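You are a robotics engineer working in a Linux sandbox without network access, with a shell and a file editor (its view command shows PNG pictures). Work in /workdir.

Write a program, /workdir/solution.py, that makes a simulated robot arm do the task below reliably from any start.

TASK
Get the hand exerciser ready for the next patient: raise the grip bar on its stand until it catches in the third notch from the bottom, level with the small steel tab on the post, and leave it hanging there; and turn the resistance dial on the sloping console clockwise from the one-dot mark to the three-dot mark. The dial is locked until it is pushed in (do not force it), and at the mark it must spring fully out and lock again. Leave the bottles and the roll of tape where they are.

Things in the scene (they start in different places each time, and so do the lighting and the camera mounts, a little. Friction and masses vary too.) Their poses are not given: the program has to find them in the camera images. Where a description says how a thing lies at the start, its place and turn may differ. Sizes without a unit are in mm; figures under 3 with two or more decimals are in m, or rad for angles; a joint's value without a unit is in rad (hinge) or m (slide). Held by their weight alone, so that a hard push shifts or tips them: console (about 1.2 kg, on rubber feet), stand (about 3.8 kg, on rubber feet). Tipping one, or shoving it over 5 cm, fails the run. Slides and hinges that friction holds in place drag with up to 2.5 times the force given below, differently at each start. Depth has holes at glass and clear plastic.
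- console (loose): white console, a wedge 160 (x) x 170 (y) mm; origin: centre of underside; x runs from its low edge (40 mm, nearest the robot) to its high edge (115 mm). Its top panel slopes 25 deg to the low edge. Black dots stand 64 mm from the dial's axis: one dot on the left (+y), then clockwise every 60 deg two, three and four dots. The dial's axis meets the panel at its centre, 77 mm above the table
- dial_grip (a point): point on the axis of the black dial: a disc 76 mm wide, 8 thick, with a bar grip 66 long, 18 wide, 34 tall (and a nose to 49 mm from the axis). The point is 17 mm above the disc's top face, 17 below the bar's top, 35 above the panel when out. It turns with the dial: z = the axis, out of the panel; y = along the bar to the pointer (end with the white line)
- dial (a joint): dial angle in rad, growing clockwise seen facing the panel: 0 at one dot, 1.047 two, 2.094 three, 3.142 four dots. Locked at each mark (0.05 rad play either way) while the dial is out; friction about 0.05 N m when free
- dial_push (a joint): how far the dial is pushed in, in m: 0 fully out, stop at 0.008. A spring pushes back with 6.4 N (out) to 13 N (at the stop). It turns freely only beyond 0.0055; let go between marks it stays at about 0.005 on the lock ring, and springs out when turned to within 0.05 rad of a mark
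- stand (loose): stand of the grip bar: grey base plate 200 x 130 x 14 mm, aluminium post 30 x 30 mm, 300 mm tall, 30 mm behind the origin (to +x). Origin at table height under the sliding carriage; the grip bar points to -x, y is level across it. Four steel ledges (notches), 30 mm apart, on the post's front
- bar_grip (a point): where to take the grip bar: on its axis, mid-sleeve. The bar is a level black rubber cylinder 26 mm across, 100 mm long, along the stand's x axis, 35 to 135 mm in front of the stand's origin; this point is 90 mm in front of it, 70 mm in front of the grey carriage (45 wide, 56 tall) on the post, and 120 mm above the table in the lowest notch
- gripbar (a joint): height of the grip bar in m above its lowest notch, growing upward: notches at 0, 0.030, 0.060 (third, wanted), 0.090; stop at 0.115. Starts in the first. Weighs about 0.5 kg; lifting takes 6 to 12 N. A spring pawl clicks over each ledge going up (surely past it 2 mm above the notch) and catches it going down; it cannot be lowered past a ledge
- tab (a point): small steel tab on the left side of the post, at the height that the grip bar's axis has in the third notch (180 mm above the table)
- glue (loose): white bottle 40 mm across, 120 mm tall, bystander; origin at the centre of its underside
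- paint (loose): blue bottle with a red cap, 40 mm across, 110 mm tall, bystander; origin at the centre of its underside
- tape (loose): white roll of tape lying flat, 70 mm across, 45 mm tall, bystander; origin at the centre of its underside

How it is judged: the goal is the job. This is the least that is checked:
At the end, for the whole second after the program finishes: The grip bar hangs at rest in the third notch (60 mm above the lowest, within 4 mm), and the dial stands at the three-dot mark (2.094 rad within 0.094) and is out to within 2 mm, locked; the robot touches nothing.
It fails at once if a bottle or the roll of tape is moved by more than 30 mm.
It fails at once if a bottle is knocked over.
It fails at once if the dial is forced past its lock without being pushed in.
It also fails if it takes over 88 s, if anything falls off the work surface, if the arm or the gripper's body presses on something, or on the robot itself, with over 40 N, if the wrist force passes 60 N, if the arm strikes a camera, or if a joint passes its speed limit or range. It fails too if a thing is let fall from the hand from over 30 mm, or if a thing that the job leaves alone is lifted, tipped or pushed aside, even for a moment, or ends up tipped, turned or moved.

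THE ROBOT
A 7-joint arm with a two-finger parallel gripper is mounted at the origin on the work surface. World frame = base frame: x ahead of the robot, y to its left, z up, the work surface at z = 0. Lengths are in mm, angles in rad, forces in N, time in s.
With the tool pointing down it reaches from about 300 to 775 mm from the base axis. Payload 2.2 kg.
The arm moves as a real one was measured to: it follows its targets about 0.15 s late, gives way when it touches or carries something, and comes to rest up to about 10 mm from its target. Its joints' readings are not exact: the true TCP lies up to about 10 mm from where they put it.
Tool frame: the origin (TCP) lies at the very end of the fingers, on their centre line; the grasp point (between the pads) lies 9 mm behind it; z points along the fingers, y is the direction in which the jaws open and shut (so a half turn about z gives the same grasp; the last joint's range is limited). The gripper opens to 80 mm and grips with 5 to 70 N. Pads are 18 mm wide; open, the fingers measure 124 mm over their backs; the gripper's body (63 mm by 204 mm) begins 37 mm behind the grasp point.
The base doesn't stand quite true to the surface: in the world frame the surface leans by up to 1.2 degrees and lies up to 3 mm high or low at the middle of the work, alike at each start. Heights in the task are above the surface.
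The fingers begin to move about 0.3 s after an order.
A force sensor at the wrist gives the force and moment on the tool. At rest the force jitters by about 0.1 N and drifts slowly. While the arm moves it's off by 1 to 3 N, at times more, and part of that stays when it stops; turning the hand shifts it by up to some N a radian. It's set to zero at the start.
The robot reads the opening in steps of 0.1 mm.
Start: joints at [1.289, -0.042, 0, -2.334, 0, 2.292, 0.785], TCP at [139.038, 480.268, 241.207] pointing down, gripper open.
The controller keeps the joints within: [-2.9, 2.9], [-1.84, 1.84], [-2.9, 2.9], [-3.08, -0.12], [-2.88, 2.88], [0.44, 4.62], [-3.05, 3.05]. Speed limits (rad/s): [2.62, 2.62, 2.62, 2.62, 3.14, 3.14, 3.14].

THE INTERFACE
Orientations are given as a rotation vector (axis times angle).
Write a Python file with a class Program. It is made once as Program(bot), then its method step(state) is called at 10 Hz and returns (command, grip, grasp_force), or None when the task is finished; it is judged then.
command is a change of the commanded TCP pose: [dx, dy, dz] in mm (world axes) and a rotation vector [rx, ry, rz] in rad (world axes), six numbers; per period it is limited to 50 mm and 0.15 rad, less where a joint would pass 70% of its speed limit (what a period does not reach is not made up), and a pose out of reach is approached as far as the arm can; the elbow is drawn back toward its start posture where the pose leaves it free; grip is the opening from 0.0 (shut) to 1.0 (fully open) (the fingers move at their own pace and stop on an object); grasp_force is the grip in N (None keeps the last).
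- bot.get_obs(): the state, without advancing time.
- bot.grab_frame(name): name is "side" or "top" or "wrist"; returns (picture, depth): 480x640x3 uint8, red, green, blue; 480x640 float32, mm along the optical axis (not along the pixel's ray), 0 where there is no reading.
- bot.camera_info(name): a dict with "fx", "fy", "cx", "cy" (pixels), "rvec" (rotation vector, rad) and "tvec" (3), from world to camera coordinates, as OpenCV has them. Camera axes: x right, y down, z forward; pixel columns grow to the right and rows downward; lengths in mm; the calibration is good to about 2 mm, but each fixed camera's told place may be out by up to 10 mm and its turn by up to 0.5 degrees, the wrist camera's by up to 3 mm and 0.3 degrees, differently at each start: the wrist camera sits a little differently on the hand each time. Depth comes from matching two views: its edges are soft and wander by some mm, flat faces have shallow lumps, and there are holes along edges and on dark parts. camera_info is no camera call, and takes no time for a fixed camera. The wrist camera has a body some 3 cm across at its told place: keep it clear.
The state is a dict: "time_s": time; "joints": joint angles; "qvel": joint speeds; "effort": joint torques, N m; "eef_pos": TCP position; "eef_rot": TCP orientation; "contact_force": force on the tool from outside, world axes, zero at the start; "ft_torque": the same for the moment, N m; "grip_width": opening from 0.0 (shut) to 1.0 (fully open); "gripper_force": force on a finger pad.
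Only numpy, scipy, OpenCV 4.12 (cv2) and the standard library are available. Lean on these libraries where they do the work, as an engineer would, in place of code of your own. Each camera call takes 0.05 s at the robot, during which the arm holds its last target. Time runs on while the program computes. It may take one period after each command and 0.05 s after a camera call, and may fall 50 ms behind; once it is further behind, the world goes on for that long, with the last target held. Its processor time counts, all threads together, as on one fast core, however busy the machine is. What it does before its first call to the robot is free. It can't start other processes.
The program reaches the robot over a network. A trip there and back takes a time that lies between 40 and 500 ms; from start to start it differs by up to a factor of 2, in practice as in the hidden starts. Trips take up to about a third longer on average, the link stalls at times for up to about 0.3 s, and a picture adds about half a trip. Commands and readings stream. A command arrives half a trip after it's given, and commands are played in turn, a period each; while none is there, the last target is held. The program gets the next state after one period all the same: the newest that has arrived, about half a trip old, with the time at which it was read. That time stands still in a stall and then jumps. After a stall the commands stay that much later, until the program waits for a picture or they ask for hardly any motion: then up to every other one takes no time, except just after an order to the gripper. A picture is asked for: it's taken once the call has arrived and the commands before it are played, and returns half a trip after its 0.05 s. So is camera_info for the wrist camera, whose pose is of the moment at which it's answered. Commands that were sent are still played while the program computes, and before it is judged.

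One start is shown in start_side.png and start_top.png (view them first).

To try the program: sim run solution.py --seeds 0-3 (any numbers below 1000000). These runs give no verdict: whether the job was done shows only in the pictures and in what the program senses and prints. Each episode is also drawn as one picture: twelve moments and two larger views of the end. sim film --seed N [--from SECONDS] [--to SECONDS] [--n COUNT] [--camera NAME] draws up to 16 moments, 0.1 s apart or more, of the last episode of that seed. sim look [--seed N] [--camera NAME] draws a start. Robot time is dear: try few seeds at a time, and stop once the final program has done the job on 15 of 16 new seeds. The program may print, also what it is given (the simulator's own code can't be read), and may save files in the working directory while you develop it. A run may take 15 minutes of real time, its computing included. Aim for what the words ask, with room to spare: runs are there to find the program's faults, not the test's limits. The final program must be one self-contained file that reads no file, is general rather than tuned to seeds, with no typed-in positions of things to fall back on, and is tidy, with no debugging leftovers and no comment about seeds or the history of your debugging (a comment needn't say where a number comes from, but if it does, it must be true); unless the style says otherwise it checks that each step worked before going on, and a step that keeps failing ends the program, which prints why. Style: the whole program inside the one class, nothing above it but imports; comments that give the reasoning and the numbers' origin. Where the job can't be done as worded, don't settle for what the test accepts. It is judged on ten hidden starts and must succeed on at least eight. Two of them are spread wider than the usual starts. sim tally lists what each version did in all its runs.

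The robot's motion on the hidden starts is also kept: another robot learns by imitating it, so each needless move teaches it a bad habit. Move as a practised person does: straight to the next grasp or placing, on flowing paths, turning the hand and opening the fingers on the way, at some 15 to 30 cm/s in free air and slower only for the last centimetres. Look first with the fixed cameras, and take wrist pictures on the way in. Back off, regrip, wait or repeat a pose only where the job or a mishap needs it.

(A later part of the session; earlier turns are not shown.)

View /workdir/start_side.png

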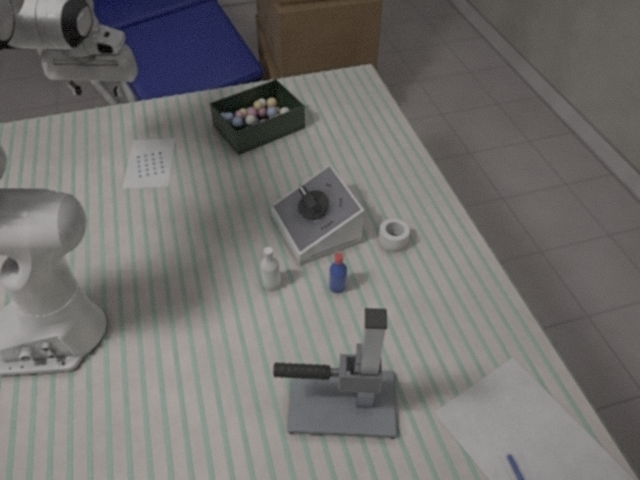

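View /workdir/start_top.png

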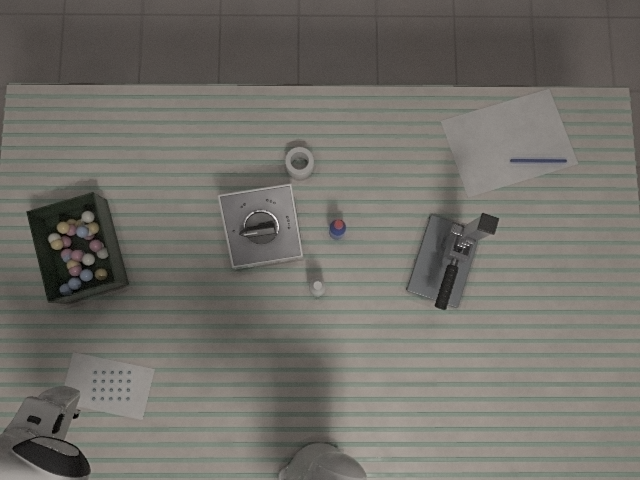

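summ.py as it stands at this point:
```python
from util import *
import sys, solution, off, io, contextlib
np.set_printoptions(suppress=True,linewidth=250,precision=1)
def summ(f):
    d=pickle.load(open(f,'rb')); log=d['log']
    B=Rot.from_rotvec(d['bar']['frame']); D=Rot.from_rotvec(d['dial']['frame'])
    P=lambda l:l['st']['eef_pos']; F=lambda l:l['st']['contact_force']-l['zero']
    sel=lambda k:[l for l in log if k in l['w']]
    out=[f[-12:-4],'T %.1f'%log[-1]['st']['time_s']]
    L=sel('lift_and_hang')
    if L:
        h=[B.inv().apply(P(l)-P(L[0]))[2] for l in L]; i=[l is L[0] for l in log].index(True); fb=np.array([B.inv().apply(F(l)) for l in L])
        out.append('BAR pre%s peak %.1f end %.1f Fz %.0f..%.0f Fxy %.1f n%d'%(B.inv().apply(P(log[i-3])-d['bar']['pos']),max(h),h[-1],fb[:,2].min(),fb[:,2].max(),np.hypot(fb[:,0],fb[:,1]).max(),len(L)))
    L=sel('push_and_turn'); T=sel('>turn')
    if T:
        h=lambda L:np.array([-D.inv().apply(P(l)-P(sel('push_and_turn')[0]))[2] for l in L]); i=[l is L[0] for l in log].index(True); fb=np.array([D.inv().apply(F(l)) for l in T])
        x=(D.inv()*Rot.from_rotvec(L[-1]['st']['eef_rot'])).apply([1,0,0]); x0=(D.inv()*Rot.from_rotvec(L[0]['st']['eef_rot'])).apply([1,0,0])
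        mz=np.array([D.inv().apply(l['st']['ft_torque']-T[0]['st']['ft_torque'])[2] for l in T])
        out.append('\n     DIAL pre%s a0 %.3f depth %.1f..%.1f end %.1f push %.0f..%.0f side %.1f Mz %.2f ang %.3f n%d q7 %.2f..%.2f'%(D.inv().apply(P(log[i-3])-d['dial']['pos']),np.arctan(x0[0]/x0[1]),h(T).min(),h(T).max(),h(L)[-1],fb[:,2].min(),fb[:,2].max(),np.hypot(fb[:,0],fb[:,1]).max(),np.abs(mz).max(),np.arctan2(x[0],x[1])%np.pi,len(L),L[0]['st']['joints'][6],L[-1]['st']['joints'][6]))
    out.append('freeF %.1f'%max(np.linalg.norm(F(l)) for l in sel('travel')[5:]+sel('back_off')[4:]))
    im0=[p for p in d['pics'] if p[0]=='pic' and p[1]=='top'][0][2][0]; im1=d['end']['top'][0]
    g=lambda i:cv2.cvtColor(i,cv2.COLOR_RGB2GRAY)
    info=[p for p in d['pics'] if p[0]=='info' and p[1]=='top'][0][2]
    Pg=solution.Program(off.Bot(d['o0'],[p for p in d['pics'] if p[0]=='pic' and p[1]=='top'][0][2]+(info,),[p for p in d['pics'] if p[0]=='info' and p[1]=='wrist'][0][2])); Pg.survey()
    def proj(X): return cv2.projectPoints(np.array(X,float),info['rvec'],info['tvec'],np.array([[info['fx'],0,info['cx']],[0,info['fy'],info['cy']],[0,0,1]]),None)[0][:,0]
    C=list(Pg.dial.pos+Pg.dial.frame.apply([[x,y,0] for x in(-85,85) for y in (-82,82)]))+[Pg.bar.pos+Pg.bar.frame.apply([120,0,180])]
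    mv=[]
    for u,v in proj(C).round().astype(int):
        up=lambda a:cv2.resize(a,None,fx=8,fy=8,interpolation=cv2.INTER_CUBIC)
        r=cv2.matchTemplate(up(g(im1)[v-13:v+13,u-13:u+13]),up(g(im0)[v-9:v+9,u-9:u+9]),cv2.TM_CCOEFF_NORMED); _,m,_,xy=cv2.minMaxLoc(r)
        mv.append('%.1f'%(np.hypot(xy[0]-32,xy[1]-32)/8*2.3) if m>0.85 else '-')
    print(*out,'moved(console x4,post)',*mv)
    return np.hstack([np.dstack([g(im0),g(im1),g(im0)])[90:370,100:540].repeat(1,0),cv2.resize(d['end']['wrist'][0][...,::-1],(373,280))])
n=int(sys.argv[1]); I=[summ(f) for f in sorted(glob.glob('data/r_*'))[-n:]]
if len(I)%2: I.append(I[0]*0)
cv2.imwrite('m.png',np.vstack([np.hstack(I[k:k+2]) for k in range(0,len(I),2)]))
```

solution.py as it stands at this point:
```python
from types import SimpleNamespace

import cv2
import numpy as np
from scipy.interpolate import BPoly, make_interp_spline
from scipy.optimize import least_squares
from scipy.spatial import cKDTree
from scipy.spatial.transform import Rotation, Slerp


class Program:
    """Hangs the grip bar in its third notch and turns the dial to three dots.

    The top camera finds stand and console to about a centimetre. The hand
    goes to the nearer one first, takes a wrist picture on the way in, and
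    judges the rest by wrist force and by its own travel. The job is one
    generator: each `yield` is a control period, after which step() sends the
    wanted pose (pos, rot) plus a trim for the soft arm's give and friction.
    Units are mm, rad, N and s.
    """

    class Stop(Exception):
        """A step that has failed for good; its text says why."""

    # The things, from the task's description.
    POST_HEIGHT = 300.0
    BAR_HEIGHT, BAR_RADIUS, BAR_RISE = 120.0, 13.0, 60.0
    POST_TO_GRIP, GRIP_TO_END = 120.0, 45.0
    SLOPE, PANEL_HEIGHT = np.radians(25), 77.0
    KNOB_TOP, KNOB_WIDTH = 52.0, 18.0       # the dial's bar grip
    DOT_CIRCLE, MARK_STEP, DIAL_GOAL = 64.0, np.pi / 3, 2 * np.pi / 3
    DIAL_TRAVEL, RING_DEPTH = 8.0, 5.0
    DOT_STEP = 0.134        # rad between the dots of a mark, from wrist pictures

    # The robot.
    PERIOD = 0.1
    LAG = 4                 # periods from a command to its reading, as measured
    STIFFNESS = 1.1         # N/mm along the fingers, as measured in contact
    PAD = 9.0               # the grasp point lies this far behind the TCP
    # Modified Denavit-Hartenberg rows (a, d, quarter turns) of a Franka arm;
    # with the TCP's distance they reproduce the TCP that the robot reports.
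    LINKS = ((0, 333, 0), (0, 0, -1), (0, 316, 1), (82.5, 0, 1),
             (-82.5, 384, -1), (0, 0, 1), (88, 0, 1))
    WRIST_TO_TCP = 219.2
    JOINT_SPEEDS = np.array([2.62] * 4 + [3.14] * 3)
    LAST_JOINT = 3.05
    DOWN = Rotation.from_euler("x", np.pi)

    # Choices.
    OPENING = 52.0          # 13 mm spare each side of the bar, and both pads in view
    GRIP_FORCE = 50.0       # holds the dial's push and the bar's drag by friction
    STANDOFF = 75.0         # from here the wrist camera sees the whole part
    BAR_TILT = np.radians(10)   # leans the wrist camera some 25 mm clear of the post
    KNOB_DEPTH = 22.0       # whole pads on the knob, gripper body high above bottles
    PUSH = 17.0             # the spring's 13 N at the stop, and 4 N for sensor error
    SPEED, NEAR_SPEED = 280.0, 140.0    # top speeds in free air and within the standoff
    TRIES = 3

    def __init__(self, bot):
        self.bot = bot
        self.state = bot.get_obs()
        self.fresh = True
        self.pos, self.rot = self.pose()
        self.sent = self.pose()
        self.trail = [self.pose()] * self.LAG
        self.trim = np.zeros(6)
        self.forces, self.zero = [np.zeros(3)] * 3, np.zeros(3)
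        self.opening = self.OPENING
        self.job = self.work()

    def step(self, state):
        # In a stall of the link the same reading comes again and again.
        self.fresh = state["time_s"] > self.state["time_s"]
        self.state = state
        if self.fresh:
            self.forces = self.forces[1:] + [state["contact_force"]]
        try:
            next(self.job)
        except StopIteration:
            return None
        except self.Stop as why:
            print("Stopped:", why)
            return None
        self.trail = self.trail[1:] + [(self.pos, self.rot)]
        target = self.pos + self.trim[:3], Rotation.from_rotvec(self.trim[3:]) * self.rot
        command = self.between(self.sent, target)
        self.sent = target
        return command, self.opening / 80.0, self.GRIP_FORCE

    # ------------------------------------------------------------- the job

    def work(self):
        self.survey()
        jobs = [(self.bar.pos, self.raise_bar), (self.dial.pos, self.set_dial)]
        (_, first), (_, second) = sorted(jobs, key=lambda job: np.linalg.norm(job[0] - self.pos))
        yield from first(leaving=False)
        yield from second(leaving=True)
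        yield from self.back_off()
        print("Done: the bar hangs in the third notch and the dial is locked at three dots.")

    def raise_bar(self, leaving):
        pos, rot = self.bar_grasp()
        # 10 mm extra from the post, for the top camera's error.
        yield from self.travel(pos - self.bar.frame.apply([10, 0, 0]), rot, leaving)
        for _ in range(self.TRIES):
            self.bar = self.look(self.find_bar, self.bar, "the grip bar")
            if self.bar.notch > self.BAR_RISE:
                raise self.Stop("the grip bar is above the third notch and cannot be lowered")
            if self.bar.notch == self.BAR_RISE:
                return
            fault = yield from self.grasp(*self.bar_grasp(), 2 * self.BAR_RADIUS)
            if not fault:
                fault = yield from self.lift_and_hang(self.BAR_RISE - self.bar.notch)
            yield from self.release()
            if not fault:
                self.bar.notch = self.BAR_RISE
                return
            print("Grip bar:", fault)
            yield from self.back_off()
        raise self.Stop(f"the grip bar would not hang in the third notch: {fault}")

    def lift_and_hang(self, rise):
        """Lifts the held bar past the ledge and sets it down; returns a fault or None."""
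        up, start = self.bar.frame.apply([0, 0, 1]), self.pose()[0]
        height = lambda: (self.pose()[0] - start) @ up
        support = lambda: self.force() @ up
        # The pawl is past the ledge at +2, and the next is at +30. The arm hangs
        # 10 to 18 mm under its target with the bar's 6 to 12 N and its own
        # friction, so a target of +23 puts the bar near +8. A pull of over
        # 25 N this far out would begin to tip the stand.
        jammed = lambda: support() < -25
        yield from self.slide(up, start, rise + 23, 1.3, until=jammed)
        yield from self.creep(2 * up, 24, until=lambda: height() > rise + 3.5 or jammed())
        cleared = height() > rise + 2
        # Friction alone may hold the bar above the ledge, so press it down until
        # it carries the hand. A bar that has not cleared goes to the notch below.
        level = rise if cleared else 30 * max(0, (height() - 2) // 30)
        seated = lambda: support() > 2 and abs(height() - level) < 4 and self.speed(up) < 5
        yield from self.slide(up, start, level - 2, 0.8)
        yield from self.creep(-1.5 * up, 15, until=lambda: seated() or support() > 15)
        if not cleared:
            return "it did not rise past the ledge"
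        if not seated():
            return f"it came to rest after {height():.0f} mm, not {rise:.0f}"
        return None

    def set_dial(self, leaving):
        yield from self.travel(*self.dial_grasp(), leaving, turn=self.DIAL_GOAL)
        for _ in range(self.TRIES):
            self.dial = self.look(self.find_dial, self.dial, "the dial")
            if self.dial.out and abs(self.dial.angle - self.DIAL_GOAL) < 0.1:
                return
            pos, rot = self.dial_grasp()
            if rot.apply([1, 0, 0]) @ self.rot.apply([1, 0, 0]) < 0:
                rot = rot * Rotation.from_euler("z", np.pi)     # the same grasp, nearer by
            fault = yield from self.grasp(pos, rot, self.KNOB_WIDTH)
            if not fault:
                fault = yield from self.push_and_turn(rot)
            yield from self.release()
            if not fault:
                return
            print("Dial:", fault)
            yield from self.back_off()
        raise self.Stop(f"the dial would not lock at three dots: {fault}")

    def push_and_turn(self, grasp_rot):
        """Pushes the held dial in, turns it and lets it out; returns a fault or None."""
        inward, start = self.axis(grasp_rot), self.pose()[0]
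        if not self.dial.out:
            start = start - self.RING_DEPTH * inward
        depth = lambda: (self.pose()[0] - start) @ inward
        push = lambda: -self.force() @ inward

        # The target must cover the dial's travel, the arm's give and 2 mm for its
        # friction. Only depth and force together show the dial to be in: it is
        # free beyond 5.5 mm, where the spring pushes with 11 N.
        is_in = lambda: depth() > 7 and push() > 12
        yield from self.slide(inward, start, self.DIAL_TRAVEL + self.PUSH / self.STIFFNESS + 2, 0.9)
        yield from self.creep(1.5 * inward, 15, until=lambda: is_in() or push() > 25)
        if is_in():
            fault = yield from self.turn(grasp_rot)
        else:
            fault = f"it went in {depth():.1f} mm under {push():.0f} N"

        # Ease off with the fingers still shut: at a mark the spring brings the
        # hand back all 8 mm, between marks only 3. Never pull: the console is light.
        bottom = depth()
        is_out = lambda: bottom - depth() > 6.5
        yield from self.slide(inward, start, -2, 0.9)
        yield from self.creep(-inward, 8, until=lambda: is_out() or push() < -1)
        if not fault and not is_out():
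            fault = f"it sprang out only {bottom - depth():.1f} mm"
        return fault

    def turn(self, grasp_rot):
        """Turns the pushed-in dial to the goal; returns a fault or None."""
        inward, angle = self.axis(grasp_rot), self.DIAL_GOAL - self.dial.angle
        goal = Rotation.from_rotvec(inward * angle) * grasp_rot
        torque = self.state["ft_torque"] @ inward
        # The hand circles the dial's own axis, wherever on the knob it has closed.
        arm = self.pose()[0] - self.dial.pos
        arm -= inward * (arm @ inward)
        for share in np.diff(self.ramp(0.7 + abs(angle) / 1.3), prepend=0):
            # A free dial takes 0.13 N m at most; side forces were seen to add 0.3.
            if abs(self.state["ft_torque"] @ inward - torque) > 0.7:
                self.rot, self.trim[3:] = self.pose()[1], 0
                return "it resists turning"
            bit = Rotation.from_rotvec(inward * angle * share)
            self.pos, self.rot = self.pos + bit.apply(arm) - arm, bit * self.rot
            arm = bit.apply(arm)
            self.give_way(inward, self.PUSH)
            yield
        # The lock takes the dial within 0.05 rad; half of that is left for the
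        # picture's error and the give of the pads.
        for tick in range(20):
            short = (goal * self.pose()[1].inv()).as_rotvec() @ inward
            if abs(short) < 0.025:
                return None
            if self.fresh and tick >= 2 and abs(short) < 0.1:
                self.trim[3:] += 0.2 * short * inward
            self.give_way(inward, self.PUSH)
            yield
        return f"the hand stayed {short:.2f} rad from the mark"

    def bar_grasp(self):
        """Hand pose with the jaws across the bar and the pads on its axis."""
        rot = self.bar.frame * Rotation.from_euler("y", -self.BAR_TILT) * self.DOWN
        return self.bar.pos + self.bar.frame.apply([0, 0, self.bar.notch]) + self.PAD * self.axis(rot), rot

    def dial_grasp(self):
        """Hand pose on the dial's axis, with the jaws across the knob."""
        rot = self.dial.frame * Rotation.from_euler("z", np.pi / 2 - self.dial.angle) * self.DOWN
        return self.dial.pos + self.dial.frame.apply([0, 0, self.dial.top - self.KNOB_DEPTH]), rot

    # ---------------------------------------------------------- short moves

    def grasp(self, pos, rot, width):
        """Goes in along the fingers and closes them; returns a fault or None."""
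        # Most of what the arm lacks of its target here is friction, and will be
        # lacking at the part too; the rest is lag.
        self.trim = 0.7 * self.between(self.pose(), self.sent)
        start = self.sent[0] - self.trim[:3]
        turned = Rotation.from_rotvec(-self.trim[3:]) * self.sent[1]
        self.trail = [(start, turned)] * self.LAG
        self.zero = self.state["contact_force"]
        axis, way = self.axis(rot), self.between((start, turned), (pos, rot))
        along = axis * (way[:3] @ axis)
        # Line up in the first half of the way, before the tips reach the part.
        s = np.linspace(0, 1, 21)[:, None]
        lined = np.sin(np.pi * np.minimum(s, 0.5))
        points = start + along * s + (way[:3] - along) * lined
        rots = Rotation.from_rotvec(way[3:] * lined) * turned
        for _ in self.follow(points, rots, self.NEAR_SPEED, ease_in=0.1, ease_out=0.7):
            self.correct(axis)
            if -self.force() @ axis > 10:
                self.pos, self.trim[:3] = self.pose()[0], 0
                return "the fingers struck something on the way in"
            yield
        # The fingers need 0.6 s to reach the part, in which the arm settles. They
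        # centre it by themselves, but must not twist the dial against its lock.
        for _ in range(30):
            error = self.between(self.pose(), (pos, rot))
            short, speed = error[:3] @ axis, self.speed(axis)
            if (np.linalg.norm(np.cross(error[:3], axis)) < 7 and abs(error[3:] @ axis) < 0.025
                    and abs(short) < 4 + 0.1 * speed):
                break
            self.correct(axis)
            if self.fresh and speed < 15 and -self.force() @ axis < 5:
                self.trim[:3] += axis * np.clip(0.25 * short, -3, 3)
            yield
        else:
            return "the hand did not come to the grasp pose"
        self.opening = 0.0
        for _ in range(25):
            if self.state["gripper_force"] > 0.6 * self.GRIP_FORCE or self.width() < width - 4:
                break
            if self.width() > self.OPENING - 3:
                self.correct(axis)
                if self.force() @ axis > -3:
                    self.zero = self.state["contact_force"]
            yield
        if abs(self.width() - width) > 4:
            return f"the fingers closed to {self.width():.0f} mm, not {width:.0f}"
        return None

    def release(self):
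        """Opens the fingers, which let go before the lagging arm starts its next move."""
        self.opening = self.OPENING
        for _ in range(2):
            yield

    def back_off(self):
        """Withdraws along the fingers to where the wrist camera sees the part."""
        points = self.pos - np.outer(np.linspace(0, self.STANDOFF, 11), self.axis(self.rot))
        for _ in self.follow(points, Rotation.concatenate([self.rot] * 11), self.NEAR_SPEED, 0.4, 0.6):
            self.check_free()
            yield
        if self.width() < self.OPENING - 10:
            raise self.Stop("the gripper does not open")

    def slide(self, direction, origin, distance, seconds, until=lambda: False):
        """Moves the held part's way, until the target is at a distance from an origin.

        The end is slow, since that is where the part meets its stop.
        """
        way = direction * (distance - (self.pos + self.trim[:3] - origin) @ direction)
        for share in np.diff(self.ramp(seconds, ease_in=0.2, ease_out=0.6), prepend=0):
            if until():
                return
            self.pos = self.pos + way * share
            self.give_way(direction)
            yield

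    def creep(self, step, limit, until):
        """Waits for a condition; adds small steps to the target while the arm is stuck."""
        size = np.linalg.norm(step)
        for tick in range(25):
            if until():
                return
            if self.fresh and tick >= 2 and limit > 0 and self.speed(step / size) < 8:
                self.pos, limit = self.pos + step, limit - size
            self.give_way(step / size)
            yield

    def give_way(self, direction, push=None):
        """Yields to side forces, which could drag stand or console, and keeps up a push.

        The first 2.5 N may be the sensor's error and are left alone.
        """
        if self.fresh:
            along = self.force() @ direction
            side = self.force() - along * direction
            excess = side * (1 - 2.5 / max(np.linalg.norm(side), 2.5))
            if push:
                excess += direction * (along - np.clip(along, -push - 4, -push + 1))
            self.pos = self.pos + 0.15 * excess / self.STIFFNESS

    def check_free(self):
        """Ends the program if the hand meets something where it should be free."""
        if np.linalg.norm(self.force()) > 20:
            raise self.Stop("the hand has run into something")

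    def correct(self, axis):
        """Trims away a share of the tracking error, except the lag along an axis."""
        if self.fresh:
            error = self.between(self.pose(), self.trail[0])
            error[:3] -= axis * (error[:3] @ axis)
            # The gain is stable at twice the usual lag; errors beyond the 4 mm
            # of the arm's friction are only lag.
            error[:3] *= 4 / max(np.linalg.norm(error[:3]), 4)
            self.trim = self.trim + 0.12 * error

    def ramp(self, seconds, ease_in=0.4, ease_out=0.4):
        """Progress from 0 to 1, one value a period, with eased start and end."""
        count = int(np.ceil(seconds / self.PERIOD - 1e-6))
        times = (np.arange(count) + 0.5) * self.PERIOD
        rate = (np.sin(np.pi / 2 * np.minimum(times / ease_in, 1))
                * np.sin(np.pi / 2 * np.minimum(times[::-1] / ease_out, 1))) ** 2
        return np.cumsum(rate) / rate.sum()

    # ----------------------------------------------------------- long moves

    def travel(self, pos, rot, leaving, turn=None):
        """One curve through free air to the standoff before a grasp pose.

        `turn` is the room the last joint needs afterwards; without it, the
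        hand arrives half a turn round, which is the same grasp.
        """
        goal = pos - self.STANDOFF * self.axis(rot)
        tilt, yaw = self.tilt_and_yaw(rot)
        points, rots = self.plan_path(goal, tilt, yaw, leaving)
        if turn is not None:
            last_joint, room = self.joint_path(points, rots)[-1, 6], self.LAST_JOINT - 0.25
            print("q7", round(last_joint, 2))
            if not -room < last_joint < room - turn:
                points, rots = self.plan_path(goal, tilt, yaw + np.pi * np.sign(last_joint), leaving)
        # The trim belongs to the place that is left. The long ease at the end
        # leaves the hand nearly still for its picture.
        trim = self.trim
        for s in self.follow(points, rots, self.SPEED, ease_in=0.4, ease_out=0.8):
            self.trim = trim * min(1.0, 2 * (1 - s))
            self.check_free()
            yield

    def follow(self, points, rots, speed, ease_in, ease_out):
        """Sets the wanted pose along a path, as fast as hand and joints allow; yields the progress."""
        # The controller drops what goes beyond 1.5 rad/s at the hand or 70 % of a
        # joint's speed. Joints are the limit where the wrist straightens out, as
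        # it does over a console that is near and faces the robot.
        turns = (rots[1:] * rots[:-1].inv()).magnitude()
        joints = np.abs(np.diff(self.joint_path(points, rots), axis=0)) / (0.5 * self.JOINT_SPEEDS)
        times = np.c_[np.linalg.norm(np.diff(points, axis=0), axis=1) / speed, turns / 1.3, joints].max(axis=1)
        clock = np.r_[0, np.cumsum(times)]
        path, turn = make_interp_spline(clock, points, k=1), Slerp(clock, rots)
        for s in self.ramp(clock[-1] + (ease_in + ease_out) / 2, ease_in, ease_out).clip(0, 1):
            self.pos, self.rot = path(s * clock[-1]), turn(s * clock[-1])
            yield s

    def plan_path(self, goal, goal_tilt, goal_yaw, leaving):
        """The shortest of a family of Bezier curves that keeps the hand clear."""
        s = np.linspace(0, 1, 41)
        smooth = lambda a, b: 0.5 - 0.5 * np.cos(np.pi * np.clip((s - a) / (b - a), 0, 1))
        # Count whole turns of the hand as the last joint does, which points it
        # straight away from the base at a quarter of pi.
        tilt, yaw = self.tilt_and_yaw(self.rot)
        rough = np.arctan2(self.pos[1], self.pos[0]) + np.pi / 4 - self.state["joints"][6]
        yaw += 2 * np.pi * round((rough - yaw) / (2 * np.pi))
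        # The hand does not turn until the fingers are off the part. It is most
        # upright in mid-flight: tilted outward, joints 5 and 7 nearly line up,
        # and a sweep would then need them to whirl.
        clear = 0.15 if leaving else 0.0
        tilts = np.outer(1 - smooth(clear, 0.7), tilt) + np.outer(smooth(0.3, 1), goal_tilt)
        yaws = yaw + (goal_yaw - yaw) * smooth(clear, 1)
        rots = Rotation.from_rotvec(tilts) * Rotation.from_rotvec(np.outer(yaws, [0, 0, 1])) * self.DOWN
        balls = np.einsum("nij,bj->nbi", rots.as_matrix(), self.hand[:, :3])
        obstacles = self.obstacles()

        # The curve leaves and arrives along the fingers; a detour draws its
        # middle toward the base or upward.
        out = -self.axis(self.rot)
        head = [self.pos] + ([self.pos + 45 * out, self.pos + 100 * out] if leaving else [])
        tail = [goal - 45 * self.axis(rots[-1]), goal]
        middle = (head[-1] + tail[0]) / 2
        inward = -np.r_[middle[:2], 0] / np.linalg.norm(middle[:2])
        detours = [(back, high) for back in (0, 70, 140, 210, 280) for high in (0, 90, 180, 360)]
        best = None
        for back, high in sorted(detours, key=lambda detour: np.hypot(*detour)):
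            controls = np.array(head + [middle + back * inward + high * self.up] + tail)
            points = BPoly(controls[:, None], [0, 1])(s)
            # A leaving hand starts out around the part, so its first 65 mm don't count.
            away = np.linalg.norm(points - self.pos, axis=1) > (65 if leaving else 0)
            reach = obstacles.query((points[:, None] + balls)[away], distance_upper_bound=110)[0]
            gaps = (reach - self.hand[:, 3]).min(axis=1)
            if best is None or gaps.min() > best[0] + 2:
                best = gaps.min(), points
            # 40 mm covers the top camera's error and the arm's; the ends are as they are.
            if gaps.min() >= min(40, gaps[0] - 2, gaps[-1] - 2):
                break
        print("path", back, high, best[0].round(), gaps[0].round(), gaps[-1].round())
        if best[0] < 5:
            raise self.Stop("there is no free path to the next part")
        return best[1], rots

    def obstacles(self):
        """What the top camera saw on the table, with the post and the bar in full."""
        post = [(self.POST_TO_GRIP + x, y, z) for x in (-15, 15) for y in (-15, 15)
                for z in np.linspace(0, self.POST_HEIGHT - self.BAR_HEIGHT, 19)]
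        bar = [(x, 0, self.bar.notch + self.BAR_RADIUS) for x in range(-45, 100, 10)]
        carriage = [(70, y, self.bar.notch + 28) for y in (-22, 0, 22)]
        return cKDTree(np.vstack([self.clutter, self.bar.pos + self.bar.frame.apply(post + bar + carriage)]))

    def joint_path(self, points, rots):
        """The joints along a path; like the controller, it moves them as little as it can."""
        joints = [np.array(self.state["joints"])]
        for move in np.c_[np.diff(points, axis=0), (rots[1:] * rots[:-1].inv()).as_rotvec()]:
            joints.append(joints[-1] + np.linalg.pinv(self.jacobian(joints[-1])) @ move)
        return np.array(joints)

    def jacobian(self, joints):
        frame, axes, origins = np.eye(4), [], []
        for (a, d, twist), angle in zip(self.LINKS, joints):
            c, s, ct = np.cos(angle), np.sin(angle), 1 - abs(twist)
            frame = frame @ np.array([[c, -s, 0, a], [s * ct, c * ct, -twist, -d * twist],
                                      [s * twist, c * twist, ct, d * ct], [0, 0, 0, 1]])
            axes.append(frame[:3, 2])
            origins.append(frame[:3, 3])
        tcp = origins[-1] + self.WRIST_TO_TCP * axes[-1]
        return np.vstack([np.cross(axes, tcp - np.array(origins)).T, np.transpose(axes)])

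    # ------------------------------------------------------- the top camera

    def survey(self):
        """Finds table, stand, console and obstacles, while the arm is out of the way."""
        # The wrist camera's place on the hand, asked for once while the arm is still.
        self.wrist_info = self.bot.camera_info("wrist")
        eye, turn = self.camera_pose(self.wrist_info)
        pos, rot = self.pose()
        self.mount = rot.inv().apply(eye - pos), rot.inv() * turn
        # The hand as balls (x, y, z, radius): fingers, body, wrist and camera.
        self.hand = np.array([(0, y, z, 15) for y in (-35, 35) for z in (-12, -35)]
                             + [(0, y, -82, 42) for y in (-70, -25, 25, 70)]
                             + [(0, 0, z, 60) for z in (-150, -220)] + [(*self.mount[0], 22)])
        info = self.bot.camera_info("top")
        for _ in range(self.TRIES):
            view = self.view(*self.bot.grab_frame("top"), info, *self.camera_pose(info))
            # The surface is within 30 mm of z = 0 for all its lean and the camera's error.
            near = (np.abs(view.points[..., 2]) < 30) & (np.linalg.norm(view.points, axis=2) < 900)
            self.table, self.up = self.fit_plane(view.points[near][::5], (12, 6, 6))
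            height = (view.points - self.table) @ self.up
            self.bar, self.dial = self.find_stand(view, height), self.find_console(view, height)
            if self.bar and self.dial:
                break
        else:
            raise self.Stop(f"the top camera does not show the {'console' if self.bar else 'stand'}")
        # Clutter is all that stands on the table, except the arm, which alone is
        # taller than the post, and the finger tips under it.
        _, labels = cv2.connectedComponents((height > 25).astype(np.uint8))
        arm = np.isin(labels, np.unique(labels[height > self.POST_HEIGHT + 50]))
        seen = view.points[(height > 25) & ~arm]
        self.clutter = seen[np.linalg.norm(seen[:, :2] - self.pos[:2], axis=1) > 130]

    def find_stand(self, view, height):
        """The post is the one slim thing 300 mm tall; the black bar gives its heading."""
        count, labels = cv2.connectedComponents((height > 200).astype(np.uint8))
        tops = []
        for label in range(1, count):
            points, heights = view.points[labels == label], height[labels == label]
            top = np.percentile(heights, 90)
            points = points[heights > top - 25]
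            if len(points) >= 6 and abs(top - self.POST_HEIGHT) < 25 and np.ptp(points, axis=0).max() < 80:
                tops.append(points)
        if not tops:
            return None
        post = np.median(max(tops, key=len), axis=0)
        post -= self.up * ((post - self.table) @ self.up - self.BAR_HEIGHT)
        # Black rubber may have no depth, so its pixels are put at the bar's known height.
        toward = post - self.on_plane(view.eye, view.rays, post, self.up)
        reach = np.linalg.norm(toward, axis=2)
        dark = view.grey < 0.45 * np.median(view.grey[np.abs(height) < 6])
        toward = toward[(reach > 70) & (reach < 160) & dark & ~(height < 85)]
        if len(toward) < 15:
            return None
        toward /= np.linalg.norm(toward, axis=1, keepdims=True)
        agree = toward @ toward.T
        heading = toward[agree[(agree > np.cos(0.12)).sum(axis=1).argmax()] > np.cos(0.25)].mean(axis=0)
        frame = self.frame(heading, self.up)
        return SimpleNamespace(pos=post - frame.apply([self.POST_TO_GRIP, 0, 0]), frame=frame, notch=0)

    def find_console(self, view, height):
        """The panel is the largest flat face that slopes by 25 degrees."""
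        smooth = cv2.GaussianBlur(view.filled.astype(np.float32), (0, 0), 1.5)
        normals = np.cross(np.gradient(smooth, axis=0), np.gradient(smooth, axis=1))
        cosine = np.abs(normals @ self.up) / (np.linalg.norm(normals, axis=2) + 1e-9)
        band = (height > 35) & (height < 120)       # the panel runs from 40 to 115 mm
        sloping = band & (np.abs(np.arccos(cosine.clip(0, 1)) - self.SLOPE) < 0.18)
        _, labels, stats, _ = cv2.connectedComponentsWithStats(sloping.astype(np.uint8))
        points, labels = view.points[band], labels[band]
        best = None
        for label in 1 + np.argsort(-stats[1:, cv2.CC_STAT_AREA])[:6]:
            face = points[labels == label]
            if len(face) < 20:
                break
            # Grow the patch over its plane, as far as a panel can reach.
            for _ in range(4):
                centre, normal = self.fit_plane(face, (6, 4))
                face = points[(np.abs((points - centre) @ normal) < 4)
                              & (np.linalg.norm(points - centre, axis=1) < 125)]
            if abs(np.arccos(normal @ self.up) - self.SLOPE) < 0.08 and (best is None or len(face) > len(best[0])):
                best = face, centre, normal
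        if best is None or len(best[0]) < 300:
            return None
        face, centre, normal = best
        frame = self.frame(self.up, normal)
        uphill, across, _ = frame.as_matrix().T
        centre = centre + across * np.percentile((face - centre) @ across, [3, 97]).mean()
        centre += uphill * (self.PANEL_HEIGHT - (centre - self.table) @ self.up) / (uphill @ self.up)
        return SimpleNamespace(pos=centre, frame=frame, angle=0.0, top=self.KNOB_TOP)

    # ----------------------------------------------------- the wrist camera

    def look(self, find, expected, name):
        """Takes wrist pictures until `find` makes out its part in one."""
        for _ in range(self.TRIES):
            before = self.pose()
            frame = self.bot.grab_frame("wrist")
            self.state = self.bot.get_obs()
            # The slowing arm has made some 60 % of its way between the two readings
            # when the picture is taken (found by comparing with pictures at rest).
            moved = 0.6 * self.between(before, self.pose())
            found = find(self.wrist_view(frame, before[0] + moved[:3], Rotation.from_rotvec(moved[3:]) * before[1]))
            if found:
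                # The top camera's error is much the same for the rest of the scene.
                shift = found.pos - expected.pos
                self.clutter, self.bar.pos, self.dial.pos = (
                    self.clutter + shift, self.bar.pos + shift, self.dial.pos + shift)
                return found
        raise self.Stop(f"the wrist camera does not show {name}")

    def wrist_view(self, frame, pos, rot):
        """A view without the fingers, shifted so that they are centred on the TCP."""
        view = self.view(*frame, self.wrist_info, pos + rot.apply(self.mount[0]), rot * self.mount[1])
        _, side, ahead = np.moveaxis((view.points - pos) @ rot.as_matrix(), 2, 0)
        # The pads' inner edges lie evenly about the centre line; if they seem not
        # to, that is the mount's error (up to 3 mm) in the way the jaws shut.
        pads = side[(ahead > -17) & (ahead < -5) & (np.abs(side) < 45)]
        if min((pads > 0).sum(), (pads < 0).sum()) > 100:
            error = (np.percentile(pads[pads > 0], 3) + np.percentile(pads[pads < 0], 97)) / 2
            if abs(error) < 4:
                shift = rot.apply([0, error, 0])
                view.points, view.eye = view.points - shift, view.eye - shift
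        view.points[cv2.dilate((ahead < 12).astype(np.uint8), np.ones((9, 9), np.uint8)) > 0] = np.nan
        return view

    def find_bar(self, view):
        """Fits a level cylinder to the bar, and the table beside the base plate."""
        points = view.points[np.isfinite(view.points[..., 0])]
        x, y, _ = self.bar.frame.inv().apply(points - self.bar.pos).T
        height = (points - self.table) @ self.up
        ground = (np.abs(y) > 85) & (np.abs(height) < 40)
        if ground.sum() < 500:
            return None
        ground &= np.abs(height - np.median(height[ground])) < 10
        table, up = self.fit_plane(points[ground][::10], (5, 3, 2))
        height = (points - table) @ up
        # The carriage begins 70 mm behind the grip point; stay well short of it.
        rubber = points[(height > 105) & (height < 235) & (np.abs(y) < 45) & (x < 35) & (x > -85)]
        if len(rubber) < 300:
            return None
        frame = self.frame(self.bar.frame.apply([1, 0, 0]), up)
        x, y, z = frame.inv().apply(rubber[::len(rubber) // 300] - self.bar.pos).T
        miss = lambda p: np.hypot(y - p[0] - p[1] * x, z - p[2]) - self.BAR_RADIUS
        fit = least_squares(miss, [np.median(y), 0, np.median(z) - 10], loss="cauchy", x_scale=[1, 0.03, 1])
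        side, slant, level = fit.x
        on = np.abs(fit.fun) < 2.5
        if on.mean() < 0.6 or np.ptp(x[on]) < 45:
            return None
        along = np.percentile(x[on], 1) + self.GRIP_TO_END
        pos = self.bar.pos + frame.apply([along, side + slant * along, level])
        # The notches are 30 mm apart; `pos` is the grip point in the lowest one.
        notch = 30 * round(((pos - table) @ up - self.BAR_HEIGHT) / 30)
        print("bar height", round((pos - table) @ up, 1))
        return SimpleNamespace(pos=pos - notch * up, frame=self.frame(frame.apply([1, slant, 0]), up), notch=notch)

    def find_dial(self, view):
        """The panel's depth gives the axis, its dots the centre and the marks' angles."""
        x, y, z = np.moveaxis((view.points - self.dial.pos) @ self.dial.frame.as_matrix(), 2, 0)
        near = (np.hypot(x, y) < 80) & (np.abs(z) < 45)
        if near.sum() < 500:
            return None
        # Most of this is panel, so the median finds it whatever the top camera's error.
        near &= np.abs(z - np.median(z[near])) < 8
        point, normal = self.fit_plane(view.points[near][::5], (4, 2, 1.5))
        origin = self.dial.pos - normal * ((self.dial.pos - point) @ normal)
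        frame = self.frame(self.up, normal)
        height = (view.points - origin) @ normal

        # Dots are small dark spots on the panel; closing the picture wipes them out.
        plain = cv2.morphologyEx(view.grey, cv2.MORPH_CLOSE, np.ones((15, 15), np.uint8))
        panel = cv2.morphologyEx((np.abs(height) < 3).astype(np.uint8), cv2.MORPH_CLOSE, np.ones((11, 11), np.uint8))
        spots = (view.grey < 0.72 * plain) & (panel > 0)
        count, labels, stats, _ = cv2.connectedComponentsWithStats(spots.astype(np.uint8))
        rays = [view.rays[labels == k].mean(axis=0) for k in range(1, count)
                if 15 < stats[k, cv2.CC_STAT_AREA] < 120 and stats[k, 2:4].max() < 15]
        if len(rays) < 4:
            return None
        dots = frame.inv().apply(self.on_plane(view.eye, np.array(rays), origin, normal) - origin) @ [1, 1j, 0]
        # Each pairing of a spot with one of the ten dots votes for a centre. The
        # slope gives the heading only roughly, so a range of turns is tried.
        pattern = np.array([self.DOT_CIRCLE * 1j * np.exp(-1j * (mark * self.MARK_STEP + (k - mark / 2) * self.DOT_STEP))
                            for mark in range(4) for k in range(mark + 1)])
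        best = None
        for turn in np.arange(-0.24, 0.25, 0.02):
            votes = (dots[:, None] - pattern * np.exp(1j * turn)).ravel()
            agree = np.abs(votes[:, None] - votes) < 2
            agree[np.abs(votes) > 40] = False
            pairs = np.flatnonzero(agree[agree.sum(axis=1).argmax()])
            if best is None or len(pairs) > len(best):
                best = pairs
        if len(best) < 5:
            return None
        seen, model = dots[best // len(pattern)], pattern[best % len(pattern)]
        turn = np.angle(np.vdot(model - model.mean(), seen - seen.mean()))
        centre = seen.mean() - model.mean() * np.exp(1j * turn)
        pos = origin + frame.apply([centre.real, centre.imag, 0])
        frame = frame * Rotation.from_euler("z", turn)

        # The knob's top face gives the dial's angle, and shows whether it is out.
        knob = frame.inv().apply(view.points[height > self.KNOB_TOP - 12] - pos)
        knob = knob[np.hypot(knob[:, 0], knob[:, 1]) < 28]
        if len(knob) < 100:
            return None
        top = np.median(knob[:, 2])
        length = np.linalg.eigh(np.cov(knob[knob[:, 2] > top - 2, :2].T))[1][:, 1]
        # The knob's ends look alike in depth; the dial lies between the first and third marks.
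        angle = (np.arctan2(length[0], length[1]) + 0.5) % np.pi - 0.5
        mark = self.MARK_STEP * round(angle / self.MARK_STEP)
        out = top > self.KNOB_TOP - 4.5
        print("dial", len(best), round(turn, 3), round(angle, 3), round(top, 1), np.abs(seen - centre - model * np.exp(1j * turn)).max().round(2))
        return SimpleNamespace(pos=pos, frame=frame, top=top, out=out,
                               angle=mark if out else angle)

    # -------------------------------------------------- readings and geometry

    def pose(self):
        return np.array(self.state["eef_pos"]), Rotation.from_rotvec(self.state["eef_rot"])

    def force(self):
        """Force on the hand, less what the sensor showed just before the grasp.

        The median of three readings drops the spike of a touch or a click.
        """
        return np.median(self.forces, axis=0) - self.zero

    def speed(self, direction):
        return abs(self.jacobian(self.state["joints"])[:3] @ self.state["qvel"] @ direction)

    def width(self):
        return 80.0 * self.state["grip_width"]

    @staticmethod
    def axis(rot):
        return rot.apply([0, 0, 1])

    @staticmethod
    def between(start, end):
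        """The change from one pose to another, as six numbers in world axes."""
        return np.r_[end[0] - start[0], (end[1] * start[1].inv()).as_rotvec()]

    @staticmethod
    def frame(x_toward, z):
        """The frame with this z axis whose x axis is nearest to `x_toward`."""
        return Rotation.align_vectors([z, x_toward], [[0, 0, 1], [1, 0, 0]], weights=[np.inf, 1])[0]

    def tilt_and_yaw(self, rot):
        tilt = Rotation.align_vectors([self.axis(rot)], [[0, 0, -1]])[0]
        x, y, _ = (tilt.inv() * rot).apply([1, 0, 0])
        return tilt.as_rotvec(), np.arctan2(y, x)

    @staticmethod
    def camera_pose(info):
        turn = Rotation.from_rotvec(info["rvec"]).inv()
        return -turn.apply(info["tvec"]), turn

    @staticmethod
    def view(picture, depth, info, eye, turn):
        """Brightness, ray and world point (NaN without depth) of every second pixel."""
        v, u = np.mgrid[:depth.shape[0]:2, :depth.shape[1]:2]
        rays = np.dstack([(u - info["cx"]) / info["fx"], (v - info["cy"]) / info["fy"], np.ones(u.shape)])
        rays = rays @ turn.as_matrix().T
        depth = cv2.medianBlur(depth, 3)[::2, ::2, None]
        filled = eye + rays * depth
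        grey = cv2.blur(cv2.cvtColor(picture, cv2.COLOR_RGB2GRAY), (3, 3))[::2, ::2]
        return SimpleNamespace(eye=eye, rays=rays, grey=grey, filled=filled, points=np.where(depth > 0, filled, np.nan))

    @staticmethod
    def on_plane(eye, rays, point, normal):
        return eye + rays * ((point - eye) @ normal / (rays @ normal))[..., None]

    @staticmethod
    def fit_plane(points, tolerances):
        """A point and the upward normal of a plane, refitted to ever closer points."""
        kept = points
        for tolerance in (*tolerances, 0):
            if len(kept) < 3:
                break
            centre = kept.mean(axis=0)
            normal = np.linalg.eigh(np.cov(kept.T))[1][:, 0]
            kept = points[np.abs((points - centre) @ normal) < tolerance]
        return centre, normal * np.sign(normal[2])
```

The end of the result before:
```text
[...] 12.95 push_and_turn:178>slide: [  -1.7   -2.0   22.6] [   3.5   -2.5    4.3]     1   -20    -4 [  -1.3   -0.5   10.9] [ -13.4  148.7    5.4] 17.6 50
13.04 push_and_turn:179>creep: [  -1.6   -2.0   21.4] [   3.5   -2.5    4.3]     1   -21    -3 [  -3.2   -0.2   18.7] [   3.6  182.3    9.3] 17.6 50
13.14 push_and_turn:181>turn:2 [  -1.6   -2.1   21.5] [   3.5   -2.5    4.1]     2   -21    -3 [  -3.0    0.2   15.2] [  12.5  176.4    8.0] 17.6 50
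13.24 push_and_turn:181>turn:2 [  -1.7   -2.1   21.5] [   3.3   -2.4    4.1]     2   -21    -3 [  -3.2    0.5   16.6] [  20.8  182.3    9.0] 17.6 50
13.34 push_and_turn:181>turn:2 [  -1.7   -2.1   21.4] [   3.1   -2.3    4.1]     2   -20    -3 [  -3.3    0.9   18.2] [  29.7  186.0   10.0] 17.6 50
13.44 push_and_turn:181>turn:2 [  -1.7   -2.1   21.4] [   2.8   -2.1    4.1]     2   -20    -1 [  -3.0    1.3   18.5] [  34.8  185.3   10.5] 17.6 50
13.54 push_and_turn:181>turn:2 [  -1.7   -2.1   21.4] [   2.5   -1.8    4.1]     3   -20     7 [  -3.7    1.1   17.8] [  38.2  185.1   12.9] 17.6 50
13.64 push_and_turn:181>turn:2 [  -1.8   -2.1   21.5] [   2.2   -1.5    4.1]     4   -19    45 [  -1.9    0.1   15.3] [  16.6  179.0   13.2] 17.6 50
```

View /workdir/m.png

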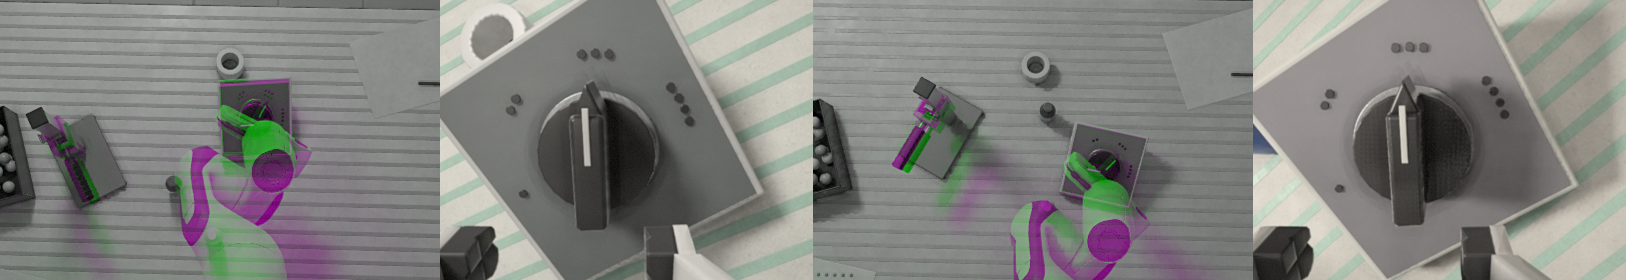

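```bash
cd /workdir; cat > edit4.py <<'E'
s=open('solution.py').read()
def rep(a,b):
    global s
    assert s.count(a)==1,a
    s=s.replace(a,b)
def sec(a,b,new):
    global s
    i=s.index(a); j=s.index(b,i); s=s[:i]+new+s[j:]
rep("self.slide(up, start, rise + 23, 1.3, until=jammed)","self.slide(start + (rise + 23) * up, 1.3, relieve, until=jammed)")
rep("self.creep(2 * up, 24, until","self.creep(2 * up, 24, relieve, until")
rep("self.slide(up, start, level - 2, 0.8)","self.slide(self.pose()[0] + (level - 2 - height()) * up, 0.8, relieve)")
rep("self.creep(-1.5 * up, 15, until","self.creep(-1.5 * up, 15, relieve, until")
rep("""        support = lambda: self.force() @ up
""","""        support = lambda: self.force() @ up
        relieve = lambda: self.give_way(support() * up)
""")
sec("        # The target must cover the dial","        if is_in():",'''        # A push along the sloping axis alone can slide the console (it has been
        # seen to slip at 0.3 of its load), and the tape may lie right behind it.
        # So the hand also bears down the slope, which makes the force near plumb.
        bearing = inward - self.LEAN * self.dial.frame.apply([1, 0, 0])
        relieve = lambda: self.give_way(-max(push(), 0) * bearing)

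        # The target must cover the dial's travel, the arm's give and 2 mm for its
        # friction. Only depth and force together show the dial to be in: it is
        # free beyond 5.5 mm, where the spring pushes with 11 N.
        is_in = lambda: depth() > 7 and push() > 12
        target = start + self.DIAL_TRAVEL * inward + (self.PUSH / self.STIFFNESS + 2) * bearing
        yield from self.slide(target, 0.9, relieve)
        yield from self.creep(1.5 * inward, 15, relieve, until=lambda: is_in() or push() > 25)
''')
rep("self.turn(grasp_rot)","self.turn(grasp_rot, bearing)")
rep("def turn(self, grasp_rot):","def turn(self, grasp_rot, bearing):")
rep("self.slide(inward, start, -2, 0.9)","self.slide(self.pose()[0] - (bottom + 2) * inward, 0.9, relieve)")
rep("self.creep(-inward, 8, until","self.creep(-inward, 8, relieve, until")
rep("""        torque = self.state["ft_torque"] @ inward
""","""        torque = self.state["ft_torque"] @ inward
        # The elbow swings as the hand turns, which changes the arm's give; a
        # little more push than wanted is harmless.
        keep_push = lambda: self.give_way(-np.clip(-self.force() @ inward, self.PUSH, self.PUSH + 3) * bearing)
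""")
s=s.replace("            self.give_way(inward, self.PUSH)\n","            keep_push()\n")
rep("""            if self.fresh and tick >= 2 and abs(short) < 0.1:
                self.trim[3:] += 0.2 * short * inward""","""            if self.fresh and abs(self.twist()[3:] @ inward) < 0.08:
                self.trim[3:] += np.clip(0.2 * short, -0.02, 0.02) * inward""")
rep("""        for tick in range(20):
            short =""","""        for _ in range(25):
            short =""")
sec("    def slide(self","    def check_free",'''    def slide(self, target, seconds, relieve, until=lambda: False):
        """Moves the arm's target to a point, slowly at the end where the held part meets its stop."""
        way = target - (self.pos + self.trim[:3])
        for share in np.diff(self.ramp(seconds, ease_in=0.2, ease_out=0.6), prepend=0):
            if until():
                return
            self.pos = self.pos + way * share
            relieve()
            yield

    def creep(self, step, limit, relieve, until):
        """Waits for a condition; adds small steps to the target while the arm is stuck."""
        size = np.linalg.norm(step)
        for tick in range(25):
            if until():
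                return
            if self.fresh and tick >= 2 and limit > 0 and self.speed(step / size) < 8:
                self.pos, limit = self.pos + step, limit - size
            relieve()
            yield

    def give_way(self, wanted):
        """Moves the target so that the force on the hand tends to the wanted one.

        The first 1.5 N of the difference may be the sensor's error and are left alone.
        """
        if self.fresh:
            excess = self.force() - wanted
            excess *= 1 - 1.5 / max(np.linalg.norm(excess), 1.5)
            self.pos = self.pos + 0.15 * excess / self.STIFFNESS

''')
rep("""    def speed(self, direction):
        return abs(self.jacobian(self.state["joints"])[:3] @ self.state["qvel"] @ direction)
""","""    def twist(self):
        return self.jacobian(self.state["joints"]) @ self.state["qvel"]

    def speed(self, direction):
        return abs(self.twist()[:3] @ direction)
""")
rep("""            # The gain is stable at twice the usual lag; errors beyond the 4 mm
            # of the arm's friction are only lag.
            error[:3] *= 4 / max(np.linalg.norm(error[:3]), 4)
""","""            # Errors beyond the 4 mm of the arm's friction are only lag, as is much
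            # of the rest while it moves. The gain is stable at twice the usual lag.
            error[:3] *= 4 / max(np.linalg.norm(error[:3]), 4) * (0.4 if self.speed(axis) > 25 else 1)
""")
rep("    SPEED, NEAR","    LEAN = 0.4              # force down the slope per unit of push; 0.47 would be plumb\n    SPEED, NEAR")
open('solution.py','w').write(s)
t=open('summ.py').read()
t=t.replace("    out.append('freeF","""        A=sel('push_and_turn'); W=np.array([F(l) for l in A]); W=np.array([np.median(W[max(0,k-1):k+2],0) for k in range(len(W))])
        zz=np.array([(D.inv()*Rot.from_rotvec(l['st']['eef_rot'])).apply([0,0,1])[:2] for l in A])
        out.append('mu %.2f tilt %.3f'%((np.hypot(W[:,0],W[:,1])/(W[:,2]+12)).max(),np.linalg.norm(zz,axis=1).max()))
    out.append('freeF""")
open('summ.py','w').write(t)
E
python3 edit4.py; cat solution.py devtail.py > dev.py; sim run dev.py --seeds 7,11,47; python3 summ.py 5
```

```text
seed 7: ran (19.35 s)
  peaks (forces smoothed over 0.04 s; joint_speed as a share of its limit): {'wrist_N': 29.34, 'joint_speed': 0.52}
  printed:
    path 0 0 54.0 inf 54.0
    bar height 120.7
    path 0 0 32.0 32.0 58.0
    q7 -1.38
    dial 8 0.06 -0.008 50.5 1.16
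    Done: the bar hangs in the third notch and the dial is locked at three dots.
    /workdir/data/r_1799220830642018178.pkl
seed 11: ran (20.57 s)
  peaks (forces smoothed over 0.04 s; joint_speed as a share of its limit): {'wrist_N': 52.49, 'joint_speed': 0.73}
  printed:
    path 0 0 59.0 inf 59.0
    q7 0.62
    dial 6 -0.016 -0.014 50.5 0.38
    path 0 0 45.0 45.0 55.0
    bar height 120.5
    Stopped: the hand has run into something
    /workdir/data/r_1799220833710819355.pkl
seed 47: ran (20.26 s)
  peaks (forces smoothed over 0.04 s; joint_speed as a share of its limit): {'wrist_N': 23.7, 'joint_speed': 0.45}
  printed:
    path 0 0 59.0 inf 59.0
    q7 0.55
    dial 6 -0.003 0.013 50.2 0.36
    path 0 0 40.0 40.0 55.0
    bar height 119.7
    Done: the bar hangs in the third notch and the dial is locked at three dots.
    /workdir/data/r_1799220830781330430.pkl
seed 7 drawn, picture: /workdir/pics/film_22_7.png
seed 11 drawn, picture: /workdir/pics/film_22_11.png
seed 47 drawn, picture: /workdir/pics/film_22_47.png
3 run
40339154 T 17.1 BAR pre[ 1.3  0.  -6.1] peak 71.0 end 59.9 Fz -13..6 Fxy 8.0 n23 
     DIAL pre[ 3.1 -0.8 30.3] a0 -0.009 depth 8.5..10.5 end 6.4 push 12..17 side 4.2 Mz 0.16 ang 2.106 n50 q7 -1.43..0.51 mu 0.35 tilt 0.027 freeF 7.8 moved(console x4,post) - - 9.1 - 0.0
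68209279 T 18.6 BAR pre[ 1.   1.1 -6.7] peak 70.6 end 60.1 Fz -14..11 Fxy 12.8 n22 
     DIAL pre[ 1.3 -2.3 30.7] a0 -0.004 depth 8.2..8.5 end 1.9 push 13..26 side 4.2 Mz 0.06 ang 2.103 n48 q7 -2.31..-0.36 mu 0.43 tilt 0.032 freeF 8.6 moved(console x4,post) - 1.7 1.2 0.9 0.3
42018178 T 17.3 BAR pre[ 0.1 -0.2 -6.5] peak 72.5 end 59.9 Fz -13..6 Fxy 7.2 n23 
     DIAL pre[ 2.  -0.4 30.3] a0 -0.010 depth 8.4..8.6 end 4.4 push 13..22 side 7.9 Mz 0.13 ang 2.081 n52 q7 -1.43..0.50 mu 0.32 tilt 0.037 freeF 8.1 moved(console x4,post) - 0.4 0.9 0.8 0.0
81330430 T 18.3 BAR pre[  1.6   0.2 -10.3] peak 74.4 end 59.8 Fz -13..15 Fxy 9.4 n25 
     DIAL pre[ 0.4  0.4 30.6] a0 -0.000 depth 7.7..8.4 end 1.7 push 13..20 side 8.3 Mz 0.04 ang 2.094 n46 q7 0.64..2.52 mu 0.29 tilt 0.014 freeF 5.2 moved(console x4,post) 0.0 0.6 0.6 0.3 0.3
10819355 T 18.9 BAR pre[  3.5  -1.7 -13.2] peak 66.5 end 60.5 Fz -13..21 Fxy 10.3 n30 
     DIAL pre[ 1.   0.7 28.7] a0 -0.000 depth 8.4..11.0 end 4.8 push 11..49 side 20.0 Mz 0.11 ang 2.080 n68 q7 1.12..3.05 mu 0.24 tilt 0.064 freeF 7.2 moved(console x4,post) 1.2 1.7 - 1.2 -
```

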